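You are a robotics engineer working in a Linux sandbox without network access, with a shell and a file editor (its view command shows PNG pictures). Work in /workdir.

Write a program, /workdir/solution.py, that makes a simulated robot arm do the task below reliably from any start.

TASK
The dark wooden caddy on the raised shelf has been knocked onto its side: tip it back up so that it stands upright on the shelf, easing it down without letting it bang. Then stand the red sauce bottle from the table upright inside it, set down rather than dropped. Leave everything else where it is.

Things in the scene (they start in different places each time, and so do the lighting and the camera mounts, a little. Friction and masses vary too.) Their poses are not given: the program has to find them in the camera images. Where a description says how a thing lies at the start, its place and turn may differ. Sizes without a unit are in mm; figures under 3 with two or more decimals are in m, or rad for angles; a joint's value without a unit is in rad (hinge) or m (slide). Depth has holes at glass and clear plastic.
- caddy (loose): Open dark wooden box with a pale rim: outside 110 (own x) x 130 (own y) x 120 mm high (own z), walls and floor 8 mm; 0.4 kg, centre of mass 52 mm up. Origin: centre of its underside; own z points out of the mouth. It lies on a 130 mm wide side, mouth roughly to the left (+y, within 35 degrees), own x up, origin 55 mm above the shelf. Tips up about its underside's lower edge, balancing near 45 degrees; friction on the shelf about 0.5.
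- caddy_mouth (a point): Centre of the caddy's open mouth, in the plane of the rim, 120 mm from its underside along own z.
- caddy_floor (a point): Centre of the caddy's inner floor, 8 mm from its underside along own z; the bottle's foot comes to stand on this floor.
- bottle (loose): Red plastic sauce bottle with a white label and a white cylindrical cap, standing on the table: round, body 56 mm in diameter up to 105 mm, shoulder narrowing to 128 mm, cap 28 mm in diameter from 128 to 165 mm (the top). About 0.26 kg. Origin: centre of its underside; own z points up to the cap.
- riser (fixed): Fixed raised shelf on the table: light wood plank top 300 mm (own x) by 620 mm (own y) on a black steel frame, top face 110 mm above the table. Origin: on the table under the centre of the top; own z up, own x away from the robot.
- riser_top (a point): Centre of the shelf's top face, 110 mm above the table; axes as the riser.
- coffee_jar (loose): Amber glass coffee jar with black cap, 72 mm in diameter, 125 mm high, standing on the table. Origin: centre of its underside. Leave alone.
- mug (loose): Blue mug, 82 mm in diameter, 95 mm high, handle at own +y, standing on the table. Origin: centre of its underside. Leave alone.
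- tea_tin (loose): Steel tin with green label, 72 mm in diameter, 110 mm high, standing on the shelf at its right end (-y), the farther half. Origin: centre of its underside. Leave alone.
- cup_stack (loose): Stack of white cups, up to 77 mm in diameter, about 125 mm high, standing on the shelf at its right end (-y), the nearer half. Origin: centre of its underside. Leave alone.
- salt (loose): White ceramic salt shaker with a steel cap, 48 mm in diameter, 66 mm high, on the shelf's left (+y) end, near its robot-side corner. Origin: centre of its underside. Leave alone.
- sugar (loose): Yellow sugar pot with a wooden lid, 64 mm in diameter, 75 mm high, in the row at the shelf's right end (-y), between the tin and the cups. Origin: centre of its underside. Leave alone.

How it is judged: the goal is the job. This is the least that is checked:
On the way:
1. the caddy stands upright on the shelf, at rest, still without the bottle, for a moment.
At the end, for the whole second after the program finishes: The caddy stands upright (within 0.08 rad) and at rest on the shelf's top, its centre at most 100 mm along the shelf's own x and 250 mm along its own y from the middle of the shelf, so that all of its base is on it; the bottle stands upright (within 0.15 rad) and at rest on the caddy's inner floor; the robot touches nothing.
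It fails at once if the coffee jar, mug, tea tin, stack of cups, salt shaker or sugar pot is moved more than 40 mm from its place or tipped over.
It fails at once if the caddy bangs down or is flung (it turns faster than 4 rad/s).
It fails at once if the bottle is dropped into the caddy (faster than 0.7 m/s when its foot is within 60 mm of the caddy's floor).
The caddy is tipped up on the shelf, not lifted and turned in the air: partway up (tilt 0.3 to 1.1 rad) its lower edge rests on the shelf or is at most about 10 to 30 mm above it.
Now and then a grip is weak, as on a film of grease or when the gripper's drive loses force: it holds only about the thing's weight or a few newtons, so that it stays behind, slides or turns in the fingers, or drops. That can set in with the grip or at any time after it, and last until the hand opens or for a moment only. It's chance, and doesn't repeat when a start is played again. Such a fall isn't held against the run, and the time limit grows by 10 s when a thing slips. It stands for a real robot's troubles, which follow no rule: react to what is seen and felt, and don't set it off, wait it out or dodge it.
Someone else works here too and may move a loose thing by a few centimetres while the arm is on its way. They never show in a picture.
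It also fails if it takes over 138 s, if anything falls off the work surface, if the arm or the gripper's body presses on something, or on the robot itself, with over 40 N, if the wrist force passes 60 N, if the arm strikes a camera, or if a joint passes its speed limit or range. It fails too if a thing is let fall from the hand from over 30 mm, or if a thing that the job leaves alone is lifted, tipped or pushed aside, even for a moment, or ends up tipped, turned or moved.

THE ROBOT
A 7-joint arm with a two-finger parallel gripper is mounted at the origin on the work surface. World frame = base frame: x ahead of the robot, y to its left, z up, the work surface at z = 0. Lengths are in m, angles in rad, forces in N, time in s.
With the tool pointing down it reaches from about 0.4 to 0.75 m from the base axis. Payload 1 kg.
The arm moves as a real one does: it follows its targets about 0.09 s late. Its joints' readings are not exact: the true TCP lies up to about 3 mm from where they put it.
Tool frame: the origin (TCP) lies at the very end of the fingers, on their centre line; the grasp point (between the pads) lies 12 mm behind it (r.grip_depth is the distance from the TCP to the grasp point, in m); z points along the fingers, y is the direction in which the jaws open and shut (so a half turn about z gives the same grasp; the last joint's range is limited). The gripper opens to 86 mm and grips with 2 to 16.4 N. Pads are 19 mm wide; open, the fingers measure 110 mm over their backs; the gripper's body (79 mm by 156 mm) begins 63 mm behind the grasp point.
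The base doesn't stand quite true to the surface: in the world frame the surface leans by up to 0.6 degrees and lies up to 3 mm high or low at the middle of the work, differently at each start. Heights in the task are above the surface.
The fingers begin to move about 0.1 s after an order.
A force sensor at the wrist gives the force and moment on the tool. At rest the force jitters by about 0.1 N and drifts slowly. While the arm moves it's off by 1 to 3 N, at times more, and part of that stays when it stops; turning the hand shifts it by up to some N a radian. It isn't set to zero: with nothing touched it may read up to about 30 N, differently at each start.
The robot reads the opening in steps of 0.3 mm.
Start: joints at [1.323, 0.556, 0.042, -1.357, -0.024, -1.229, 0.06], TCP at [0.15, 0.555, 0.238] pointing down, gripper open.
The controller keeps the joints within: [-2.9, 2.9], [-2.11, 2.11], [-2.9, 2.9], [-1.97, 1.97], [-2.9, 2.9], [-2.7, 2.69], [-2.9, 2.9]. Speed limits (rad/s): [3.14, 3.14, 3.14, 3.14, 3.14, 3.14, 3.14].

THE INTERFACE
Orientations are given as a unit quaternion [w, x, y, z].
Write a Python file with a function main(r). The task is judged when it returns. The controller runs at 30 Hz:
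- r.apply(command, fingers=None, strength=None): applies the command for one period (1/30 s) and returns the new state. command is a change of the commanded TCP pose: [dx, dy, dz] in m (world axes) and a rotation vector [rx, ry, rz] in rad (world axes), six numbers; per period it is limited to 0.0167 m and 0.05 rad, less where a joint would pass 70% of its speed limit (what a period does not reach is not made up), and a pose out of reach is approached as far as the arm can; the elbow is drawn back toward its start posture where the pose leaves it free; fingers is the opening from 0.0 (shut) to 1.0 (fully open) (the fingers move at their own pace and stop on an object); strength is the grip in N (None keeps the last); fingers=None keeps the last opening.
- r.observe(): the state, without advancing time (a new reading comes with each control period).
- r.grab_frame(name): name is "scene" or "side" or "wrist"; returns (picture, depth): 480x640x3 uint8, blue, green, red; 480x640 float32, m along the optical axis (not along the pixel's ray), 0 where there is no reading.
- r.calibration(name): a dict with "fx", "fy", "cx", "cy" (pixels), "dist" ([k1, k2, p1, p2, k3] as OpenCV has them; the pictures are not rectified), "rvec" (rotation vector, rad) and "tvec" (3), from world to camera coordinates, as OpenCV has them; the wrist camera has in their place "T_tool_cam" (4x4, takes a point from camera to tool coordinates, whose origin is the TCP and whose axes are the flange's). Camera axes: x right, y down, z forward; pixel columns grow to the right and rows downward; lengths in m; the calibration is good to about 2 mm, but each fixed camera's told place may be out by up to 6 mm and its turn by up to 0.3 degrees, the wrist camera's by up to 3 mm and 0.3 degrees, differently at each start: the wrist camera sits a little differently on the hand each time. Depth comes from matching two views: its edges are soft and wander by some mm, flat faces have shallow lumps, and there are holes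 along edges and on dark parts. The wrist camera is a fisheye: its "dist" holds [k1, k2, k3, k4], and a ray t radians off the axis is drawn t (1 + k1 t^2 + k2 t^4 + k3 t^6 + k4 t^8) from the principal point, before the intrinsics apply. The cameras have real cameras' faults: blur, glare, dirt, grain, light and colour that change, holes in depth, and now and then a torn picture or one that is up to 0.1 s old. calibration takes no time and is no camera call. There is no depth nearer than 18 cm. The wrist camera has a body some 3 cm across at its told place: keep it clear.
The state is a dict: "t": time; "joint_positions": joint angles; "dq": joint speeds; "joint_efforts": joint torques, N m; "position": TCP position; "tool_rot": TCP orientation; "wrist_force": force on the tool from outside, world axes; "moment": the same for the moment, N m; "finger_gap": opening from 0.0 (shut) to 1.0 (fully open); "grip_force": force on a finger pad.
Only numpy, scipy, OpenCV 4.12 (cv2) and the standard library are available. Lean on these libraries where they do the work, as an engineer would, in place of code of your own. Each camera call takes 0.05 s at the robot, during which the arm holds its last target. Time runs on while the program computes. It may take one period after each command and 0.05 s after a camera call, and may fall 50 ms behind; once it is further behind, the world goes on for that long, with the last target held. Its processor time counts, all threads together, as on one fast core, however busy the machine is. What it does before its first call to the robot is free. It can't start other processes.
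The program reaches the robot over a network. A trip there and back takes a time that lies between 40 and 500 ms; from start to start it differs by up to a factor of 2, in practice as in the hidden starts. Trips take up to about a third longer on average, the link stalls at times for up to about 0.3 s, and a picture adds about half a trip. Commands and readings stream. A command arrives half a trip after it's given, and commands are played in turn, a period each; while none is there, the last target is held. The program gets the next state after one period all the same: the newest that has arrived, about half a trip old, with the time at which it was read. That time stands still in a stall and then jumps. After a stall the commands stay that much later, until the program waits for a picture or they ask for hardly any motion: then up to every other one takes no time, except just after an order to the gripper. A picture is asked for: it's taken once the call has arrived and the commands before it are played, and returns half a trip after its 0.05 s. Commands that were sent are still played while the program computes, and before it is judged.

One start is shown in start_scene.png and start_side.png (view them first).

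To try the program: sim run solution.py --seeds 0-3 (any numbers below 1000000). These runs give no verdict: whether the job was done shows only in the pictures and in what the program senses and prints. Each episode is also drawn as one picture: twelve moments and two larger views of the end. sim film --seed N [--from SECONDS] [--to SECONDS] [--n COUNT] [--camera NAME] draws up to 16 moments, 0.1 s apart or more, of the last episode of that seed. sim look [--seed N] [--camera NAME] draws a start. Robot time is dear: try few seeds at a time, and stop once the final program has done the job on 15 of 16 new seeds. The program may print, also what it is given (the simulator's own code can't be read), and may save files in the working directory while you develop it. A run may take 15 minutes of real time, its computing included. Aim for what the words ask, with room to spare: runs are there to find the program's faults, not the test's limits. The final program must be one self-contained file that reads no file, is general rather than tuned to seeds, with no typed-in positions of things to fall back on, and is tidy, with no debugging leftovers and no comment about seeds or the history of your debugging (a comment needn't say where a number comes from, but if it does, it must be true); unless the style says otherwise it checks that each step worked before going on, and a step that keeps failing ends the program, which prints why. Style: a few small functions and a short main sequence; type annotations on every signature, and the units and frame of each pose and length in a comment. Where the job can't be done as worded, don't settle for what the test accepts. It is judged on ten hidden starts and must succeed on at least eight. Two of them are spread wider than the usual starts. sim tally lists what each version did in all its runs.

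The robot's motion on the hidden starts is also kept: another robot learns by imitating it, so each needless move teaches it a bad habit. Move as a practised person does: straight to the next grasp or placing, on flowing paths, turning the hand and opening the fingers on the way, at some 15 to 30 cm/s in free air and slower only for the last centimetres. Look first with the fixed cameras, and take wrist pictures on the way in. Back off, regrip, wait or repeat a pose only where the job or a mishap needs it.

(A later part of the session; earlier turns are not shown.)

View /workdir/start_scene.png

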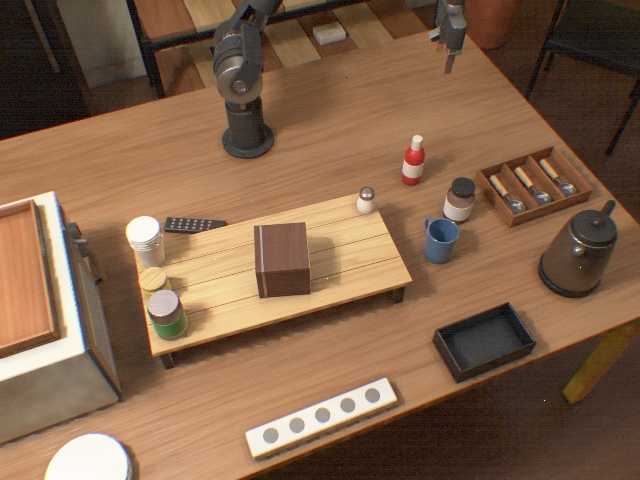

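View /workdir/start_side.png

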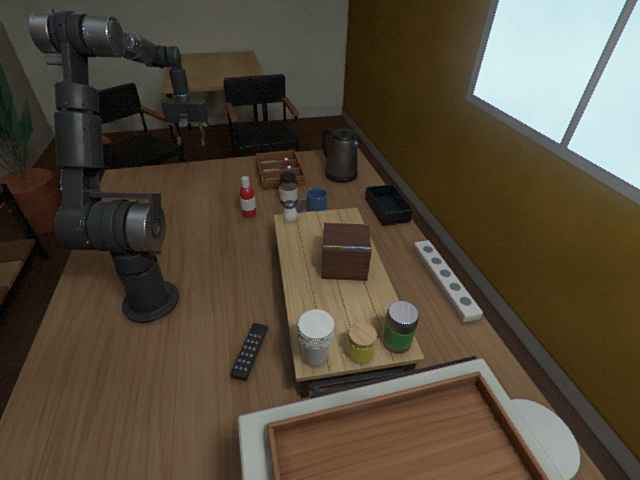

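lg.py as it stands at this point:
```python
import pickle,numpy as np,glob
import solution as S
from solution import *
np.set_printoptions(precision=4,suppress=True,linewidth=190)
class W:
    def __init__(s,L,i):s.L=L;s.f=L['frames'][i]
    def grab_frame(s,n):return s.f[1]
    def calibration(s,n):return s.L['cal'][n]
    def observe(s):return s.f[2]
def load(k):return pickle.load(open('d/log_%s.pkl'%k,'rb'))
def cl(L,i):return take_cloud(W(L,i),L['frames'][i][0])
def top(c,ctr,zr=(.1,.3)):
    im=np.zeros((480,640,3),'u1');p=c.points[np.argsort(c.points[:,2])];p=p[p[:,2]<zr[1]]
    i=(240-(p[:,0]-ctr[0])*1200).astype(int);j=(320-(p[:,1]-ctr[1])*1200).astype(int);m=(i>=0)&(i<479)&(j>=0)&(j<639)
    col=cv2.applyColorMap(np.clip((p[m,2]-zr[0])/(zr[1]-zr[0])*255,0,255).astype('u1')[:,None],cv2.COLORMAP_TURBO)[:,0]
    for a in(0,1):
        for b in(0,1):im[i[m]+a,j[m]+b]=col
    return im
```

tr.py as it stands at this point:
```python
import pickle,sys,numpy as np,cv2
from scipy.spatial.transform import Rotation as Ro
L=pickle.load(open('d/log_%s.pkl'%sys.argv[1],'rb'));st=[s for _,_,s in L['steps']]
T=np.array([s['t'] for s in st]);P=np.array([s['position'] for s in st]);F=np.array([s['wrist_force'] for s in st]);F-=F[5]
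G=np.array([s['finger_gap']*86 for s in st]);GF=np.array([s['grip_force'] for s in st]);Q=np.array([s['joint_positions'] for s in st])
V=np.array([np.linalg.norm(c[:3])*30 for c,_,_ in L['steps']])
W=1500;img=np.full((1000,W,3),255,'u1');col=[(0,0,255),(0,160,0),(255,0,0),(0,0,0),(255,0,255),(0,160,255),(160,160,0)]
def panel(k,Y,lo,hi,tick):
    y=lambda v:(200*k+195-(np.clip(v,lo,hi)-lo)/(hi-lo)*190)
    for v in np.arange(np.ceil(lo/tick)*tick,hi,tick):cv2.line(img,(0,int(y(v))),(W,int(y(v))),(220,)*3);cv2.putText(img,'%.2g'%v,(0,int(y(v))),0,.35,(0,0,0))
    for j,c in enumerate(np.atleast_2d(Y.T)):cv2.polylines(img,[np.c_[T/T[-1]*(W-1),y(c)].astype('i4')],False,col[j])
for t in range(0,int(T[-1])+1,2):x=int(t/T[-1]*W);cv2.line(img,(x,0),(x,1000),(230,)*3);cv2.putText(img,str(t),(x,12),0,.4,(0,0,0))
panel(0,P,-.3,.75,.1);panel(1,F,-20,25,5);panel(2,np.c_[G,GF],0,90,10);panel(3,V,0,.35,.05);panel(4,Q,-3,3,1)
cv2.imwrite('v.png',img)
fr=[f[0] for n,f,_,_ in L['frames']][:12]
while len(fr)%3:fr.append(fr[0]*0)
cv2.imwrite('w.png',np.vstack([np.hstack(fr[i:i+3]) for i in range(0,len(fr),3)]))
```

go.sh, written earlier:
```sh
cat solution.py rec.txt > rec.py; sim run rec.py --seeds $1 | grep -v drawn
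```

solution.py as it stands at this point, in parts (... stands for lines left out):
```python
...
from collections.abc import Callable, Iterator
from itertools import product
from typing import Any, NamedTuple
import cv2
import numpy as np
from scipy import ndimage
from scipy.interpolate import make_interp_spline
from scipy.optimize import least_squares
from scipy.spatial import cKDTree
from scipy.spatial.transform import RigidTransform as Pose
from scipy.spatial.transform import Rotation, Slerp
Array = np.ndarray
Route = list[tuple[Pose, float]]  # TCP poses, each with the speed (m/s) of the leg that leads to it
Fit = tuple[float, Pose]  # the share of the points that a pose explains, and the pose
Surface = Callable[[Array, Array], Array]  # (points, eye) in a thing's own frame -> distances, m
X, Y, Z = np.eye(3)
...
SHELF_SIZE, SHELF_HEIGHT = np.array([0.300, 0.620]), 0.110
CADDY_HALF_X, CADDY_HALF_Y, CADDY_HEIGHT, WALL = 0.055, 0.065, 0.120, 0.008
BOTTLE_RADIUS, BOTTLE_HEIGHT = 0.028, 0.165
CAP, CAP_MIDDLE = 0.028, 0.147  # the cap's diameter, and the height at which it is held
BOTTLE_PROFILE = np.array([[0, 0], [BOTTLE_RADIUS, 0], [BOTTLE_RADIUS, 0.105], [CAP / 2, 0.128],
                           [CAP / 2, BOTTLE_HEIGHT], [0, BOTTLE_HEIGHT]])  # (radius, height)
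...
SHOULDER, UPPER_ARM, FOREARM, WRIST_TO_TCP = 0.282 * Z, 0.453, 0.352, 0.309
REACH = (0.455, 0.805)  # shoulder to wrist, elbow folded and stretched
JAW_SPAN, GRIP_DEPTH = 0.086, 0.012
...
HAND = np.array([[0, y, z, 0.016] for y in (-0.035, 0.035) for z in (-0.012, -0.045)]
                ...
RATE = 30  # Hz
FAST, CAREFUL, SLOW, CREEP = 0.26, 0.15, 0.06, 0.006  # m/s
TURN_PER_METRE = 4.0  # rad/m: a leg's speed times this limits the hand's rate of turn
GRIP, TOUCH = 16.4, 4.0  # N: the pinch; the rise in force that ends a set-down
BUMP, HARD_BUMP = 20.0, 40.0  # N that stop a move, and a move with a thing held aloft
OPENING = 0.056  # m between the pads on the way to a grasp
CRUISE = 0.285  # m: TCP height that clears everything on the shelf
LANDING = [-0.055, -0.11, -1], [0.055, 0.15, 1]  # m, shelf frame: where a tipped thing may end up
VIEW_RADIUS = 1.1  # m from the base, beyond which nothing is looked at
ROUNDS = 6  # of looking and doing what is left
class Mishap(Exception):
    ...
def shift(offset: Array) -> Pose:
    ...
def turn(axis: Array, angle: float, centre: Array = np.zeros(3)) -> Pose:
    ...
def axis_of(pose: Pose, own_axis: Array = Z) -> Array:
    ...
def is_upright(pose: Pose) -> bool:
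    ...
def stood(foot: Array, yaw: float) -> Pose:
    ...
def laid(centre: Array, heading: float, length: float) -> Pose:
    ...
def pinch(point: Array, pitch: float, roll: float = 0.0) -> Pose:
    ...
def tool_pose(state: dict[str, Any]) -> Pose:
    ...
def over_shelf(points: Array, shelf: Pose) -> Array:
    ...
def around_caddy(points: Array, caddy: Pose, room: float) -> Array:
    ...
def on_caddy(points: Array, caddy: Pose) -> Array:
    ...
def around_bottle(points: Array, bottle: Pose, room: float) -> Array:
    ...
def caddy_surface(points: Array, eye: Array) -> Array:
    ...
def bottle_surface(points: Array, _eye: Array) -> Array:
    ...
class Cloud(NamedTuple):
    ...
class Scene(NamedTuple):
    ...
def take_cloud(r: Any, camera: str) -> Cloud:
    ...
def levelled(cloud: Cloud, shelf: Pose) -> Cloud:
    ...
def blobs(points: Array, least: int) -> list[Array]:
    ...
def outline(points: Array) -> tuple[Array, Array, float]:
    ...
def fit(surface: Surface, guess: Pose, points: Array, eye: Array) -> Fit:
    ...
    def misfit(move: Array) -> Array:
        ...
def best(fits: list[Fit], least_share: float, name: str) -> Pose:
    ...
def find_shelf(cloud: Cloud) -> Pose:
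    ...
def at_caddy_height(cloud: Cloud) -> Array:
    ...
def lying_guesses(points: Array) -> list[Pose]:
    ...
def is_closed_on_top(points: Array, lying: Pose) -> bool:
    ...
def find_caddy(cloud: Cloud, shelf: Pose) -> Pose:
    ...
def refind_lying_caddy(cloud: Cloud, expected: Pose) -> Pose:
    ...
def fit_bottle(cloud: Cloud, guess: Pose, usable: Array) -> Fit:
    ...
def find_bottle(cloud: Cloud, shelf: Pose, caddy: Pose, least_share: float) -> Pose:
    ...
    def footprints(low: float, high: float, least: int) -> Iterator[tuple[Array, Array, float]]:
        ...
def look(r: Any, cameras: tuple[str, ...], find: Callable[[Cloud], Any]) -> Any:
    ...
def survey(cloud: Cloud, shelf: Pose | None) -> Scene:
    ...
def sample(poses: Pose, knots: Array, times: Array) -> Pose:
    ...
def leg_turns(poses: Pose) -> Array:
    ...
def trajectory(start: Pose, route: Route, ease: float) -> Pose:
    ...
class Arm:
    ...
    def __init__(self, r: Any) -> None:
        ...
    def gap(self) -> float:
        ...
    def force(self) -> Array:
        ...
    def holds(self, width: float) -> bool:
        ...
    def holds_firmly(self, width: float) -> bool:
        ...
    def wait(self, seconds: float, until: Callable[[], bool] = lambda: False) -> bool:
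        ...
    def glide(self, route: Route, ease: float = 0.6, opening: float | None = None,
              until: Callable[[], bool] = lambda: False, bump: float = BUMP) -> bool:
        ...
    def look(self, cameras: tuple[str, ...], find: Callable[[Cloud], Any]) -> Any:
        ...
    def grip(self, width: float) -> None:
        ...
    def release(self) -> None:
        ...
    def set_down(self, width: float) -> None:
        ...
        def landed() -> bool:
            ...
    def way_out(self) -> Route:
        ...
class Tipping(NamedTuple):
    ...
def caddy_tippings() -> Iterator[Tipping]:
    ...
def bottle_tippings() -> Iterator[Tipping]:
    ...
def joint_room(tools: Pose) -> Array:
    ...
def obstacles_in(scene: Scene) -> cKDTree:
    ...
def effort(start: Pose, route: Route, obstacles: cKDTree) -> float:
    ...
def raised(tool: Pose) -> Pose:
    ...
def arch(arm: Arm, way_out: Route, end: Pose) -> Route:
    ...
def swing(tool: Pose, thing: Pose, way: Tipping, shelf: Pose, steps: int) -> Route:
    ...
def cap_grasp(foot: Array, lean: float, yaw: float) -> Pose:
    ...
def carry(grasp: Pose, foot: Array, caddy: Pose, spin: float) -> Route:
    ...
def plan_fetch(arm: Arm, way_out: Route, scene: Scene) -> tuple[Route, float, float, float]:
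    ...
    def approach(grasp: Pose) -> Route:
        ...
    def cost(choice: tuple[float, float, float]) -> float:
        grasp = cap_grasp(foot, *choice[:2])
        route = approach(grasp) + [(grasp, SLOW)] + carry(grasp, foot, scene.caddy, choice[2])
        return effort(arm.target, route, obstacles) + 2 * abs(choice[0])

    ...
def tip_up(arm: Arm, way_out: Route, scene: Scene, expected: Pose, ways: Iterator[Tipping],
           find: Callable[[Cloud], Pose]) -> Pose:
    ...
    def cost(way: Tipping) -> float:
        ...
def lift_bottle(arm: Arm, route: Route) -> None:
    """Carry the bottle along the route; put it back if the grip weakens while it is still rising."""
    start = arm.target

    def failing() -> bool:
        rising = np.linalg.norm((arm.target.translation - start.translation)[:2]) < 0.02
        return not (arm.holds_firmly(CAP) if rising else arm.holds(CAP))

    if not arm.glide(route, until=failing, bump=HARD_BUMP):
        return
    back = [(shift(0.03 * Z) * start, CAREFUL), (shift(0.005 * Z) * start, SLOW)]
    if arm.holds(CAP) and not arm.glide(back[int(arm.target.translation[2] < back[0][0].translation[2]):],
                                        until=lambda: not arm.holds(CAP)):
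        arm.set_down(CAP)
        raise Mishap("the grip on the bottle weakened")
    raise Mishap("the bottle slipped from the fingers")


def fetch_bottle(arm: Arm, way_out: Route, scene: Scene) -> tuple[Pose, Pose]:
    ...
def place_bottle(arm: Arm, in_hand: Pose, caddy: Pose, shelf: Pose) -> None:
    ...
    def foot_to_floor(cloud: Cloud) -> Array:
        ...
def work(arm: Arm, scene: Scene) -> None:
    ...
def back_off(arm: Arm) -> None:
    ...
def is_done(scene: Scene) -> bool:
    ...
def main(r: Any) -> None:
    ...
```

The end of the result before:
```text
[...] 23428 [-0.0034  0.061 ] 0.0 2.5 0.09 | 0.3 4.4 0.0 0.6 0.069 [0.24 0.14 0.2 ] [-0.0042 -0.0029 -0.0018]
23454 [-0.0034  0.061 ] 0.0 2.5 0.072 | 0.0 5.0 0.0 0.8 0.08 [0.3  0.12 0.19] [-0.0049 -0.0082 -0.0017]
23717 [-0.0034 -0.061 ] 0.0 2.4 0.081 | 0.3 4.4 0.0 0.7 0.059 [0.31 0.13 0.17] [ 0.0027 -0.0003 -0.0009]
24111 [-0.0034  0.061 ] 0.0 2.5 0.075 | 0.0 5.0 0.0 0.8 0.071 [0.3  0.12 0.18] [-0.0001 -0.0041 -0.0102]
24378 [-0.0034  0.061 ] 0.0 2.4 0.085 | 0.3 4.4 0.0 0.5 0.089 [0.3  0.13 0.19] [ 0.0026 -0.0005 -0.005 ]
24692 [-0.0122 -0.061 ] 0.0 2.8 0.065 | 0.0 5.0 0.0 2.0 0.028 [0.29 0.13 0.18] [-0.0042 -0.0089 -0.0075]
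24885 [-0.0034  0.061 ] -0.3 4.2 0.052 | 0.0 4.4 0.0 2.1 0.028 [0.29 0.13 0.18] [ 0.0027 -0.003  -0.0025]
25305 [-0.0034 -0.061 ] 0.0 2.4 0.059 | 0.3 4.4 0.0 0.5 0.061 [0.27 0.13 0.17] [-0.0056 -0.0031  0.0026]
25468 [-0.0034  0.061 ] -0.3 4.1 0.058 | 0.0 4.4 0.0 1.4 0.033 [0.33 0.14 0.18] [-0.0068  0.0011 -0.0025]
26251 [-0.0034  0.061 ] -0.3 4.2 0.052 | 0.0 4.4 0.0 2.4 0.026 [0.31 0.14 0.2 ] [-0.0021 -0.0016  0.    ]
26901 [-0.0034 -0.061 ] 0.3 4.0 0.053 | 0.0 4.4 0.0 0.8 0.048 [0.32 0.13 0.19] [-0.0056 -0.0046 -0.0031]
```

```bash
cd /workdir; python3 - <<'E'
s=open('solution.py').read()
def rep(a,b):
    global s
    assert s.count(a)==1,a
    s=s.replace(a,b)
rep('''    back = [(shift(0.03 * Z) * start, CAREFUL), (shift(0.005 * Z) * start, SLOW)]
    if arm.holds(CAP) and not arm.glide(back[int(arm.target.translation[2] < back[0][0].translation[2]):],
                                        until=lambda: not arm.holds(CAP)):
''','''    back = [(shift(0.005 * Z) * start, CAREFUL)]
    if arm.holds(CAP) and not arm.glide(back, until=lambda: not arm.holds(CAP)):
''')
rep('2 * abs(choice[0])','3 * abs(choice[0])')
open('solution.py','w').write(s)
E
cat > t6.py <<'E'
from lg import *
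for f in sorted(glob.glob('d/log_*')):
    L=pickle.load(open(f,'rb'));sc=survey(cl(L,0),None)
    for i,fr in enumerate(L['frames']):
        if fr[0]=='wrist' and np.linalg.norm((fr[2]['position']-sc.bottle.translation)[:2])<.05 and fr[2]['position'][2]>.19:
            o=[];d=fr[1][1].copy();dz=fr[2]['position'][2]-.192
            for cut in(0,.18,.19,.2,.21):
                fr[1][1][:]=d*(d>cut+dz)
                try:b=find_bottle(cl(L,i),sc.shelf,sc.caddy,.85).translation
                except Mishap:b=None
                if cut==0:b0=b
                else:o.append(None if b is None else round(1000*np.linalg.norm(b-b0),1))
            print(f,axis_of(tool_pose(fr[2]))[2].round(2),o);break
E
python3 t6.py | sed 's/np.float64//g'; sh go.sh 2,28,34-39
```

```text
d/log_19988.pkl -1.0 [(0.1), (3.5), (3.5), None]
d/log_21122.pkl -0.96 [(0.0), (5.0), None, None]
d/log_21841.pkl -0.66 [(0.1), (0.7), (3.2), None]
d/log_22210.pkl -0.66 [(0.0), (2.1), (3.3), None]
d/log_22217.pkl -1.0 [(4.3), (4.3), None, None]
d/log_22349.pkl -0.96 [(0.1), None, (4.1), (4.1)]
d/log_22510.pkl -1.0 [(0.4), (3.8), (3.7), None]
d/log_22655.pkl -0.96 [(0.0), (4.4), (4.3), None]
d/log_22933.pkl -1.0 [(1.5), (3.7), (3.7), None]
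d/log_22987.pkl -1.0 [(0.0), (3.7), (3.8), None]
d/log_22991.pkl -1.0 [(1.9), (3.5), (3.4), None]
d/log_23645.pkl -0.65 [(0.0), (0.1), (3.0), None]
d/log_24304.pkl -1.0 [(0.0), (3.3), (3.2), None]
d/log_26251.pkl -1.0 [(0.3), (3.5), (3.5), None]
seed 2: ran (32.9 s, 1.39 s of it while the program computed)
  peaks (forces smoothed over 0.04 s; joint_speed as a share of its limit): {'wrist_N': 14.19, 'joint_speed': 0.37}; upsets: ['bottle was moved 19 mm at 17.4 s']
  printed:
    log 22210
    swing [-0.0122 -0.061   0.0963] 0.0 [ 0.6259 -0.1216  0.1617] [ 0.5179  0.8554 -0.    ]
    fetch [0.  4.4 0. ] [0.3977 0.3339 0.0089]
    done: the bottle stands in the upright caddy
seed 28: ran (29.83 s, 1.35 s of it while the program computed)
  peaks (forces smoothed over 0.04 s; joint_speed as a share of its limit): {'wrist_N': 12.72, 'joint_speed': 0.29}
  printed:
    log 24304
    swing [-0.0034 -0.061   0.0952] 0.0 [ 0.5689 -0.093   0.1642] [-0.2059  0.9786  0.    ]
    fetch [0.   5.03 0.  ] [0.5087 0.3777 0.0017]
    done: the bottle stands in the upright caddy
seed 34: ran (32.8 s, 1.18 s of it while the program computed)
  peaks (forces smoothed over 0.04 s; joint_speed as a share of its limit): {'wrist_N': 13.93, 'joint_speed': 0.25}
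  printed:
    log 25058
    swing [-0.0034  0.061   0.0952] 0.0 [ 0.4864 -0.0629  0.1617] [-0.2595  0.9657  0.    ]
    fetch [0.   5.03 0.  ] [0.4241 0.4429 0.0088]
    done: the bottle stands in the upright caddy
seed 35: ran (31.76 s, 1.18 s of it while the program computed)
  peaks (forces smoothed over 0.04 s; joint_speed as a share of its limit): {'wrist_N': 11.94, 'joint_speed': 0.29}; upsets: ['bottle was moved 22 mm at 16.8 s']
  printed:
    log 24040
    swing [-0.0034  0.061   0.0952] -0.3 [ 0.5485 -0.1554  0.1633] [-0.3125  0.9499  0.    ]
    fetch [0.3 4.4 0. ] [0.5452 0.4307 0.0039]
    done: the bottle stands in the upright caddy
seed 36: ran (31.7 s, 1.27 s of it while the program computed)
  peaks (forces smoothed over 0.04 s; joint_speed as a share of its limit): {'wrist_N': 16.36, 'joint_speed': 0.26}
  printed:
    log 23541
    swing [-0.0034  0.061   0.0952] 0.0 [ 0.5653 -0.0263  0.163 ] [-0.2002  0.9798  0.    ]
    fetch [0.   5.03 0.  ] [0.4537 0.3933 0.0027]
    done: the bottle stands in the upright caddy
seed 37: ran (32.17 s, 1.32 s of it while the program computed)
  peaks (forces smoothed over 0.04 s; joint_speed as a share of its limit): {'wrist_N': 16.64, 'joint_speed': 0.27}
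  printed:
    log 23368
    swing [-0.0034 -0.061   0.0952] 0.0 [ 0.6099 -0.1779  0.1618] [0.4226 0.9063 0.    ]
    fetch [0.3 4.4 0. ] [ 0.4727  0.4974 -0.0056]
    done: the bottle stands in the upright caddy
seed 38: ran (29.71 s, 1.3 s of it while the program computed)
  peaks (forces smoothed over 0.04 s; joint_speed as a share of its limit): {'wrist_N': 14.04, 'joint_speed': 0.35}; upsets: ['bottle was moved 34 mm at 15.3 s']
  printed:
    log 20761
    swing [-0.0034 -0.061   0.0952] 0.0 [ 0.5763 -0.0827  0.166 ] [0.0851 0.9964 0.    ]
    fetch [0.  4.4 0. ] [ 0.493   0.3301 -0.0034]
    done: the bottle stands in the upright caddy
seed 39: ran (31.54 s, 1.27 s of it while the program computed)
  peaks (forces smoothed over 0.04 s; joint_speed as a share of its limit): {'wrist_N': 15.11, 'joint_speed': 0.38}
  printed:
    log 24942
    swing [-0.0034 -0.061   0.0952] 0.0 [ 0.5594 -0.0163  0.1641] [ 0.3552  0.9348 -0.    ]
    fetch [0.  4.4 0. ] [0.4572 0.3819 0.0054]
    done: the bottle stands in the upright caddy
8 run
```

```bash
cd /workdir; cat > met.py <<'E'
from lg import *
import sys
ims=[]
for k in sys.argv[1:]:
    L=load(k);st=[s for _,_,s in L['steps']];T=np.array([s['t'] for s in st]);P=np.array([s['position'] for s in st]);F=np.array([s['wrist_force'] for s in st]);G=np.array([s['grip_force'] for s in st])
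    zz=np.array([axis_of(tool_pose(s)) for s in st])
    on=np.flatnonzero(np.diff((G>1).astype(int))==1);off=np.flatnonzero(np.diff((G>1).astype(int))==-1);o=''
    for a,b in zip(on,off):
        free=np.median(F[b+4:b+9,2]);ang=np.arccos((zz[a:b]@zz[a]).clip(-1,1));tip=ang[-1]>1.2
        i=b
        while i>a and F[i,2]>free+1:i-=1
        v=(P[i-7,2]-P[i-1,2])/max(T[i-1]-T[i-7],.01)
        if tip:
            e=a+np.argmax(ang>ang[-1]-.012);mid=(ang>.5)&(ang<1.2)
            o+=' | tip air %.1fmm press %.0f midF %.1f'%(1000*(P[e,2]-P[b,2]),F[b-2,2]-free,np.median(F[a:b,2][mid])-(F[a-3,2]+free)/2)
        else:o+=' | bottle v %.0fmm/s press %.0f'%(v*1000,F[b-2,2]-free)
        if G[a+3:b-2].min()<13:o+=' WEAK'
    s0=survey(cl(L,0),None);n=len(L['frames'])-1
    try:
        s=survey(cl(L,n),s0.shelf);print(k,o,'| caddy',s.shelf.inv().apply(s.caddy.translation)[:2].round(3),'bottle',s.caddy.inv().apply(s.bottle.translation).round(3))
    except Mishap as m:print(k,o,m)
    im=L['frames'][n][1][0];ims.append(cv2.resize(im[110:350,110:480],None,fx=1.25,fy=1.25))
while len(ims)%4:ims.append(ims[0]*0)
cv2.imwrite('w.png',np.vstack([np.hstack(ims[i:i+4]) for i in range(0,len(ims),4)]))
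E
python3 tr.py 24040; python3 met.py 22210 24304 25058 24040 23541 23368 20761 24942; sim film --seed 35 --from 6.5 --to 13 --n 12 --camera scene
```

View /workdir/w.png

View /workdir/v.png

```text
22210  | tip air 1.6mm press 11 midF -4.0 | bottle v 1mm/s press 13 | caddy [-0.024 -0.038] bottle [-0.    -0.     0.009]
24304  | tip air -0.0mm press 6 midF 4.9 | bottle v 0mm/s press 8 | caddy [-0.018 -0.071] bottle [-0.003  0.001  0.013]
25058  | tip air 2.9mm press 9 midF -3.7 | bottle v 1mm/s press 13 | caddy [ 0.004 -0.04 ] bottle [-0.001  0.     0.012]
24040  | tip air 2.5mm press 9 midF 1.7 | bottle v 3mm/s press 12 | caddy [-0.03  -0.102] bottle [-0.001 -0.001  0.011]
23541  | tip air 0.0mm press 16 midF -2.0 | bottle v 2mm/s press 12 | caddy [ 0.022 -0.061] bottle [-0.    -0.001  0.013]
23368  | tip air 0.4mm press 15 midF -2.6 | bottle v 3mm/s press 11 | caddy [-0.036 -0.052] bottle [-0.004  0.003  0.015]
20761  | tip air 1.3mm press 13 midF -2.1 | bottle v 2mm/s press 9 | caddy [ 0.016 -0.093] bottle [-0.002 -0.003  0.011]
24942  | tip air 0.2mm press 10 midF -3.5 | bottle v 0mm/s press 14 | caddy [-0.014 -0.035] bottle [-0.001  0.     0.017]
picture: /workdir/pics/part_3_35.png
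```

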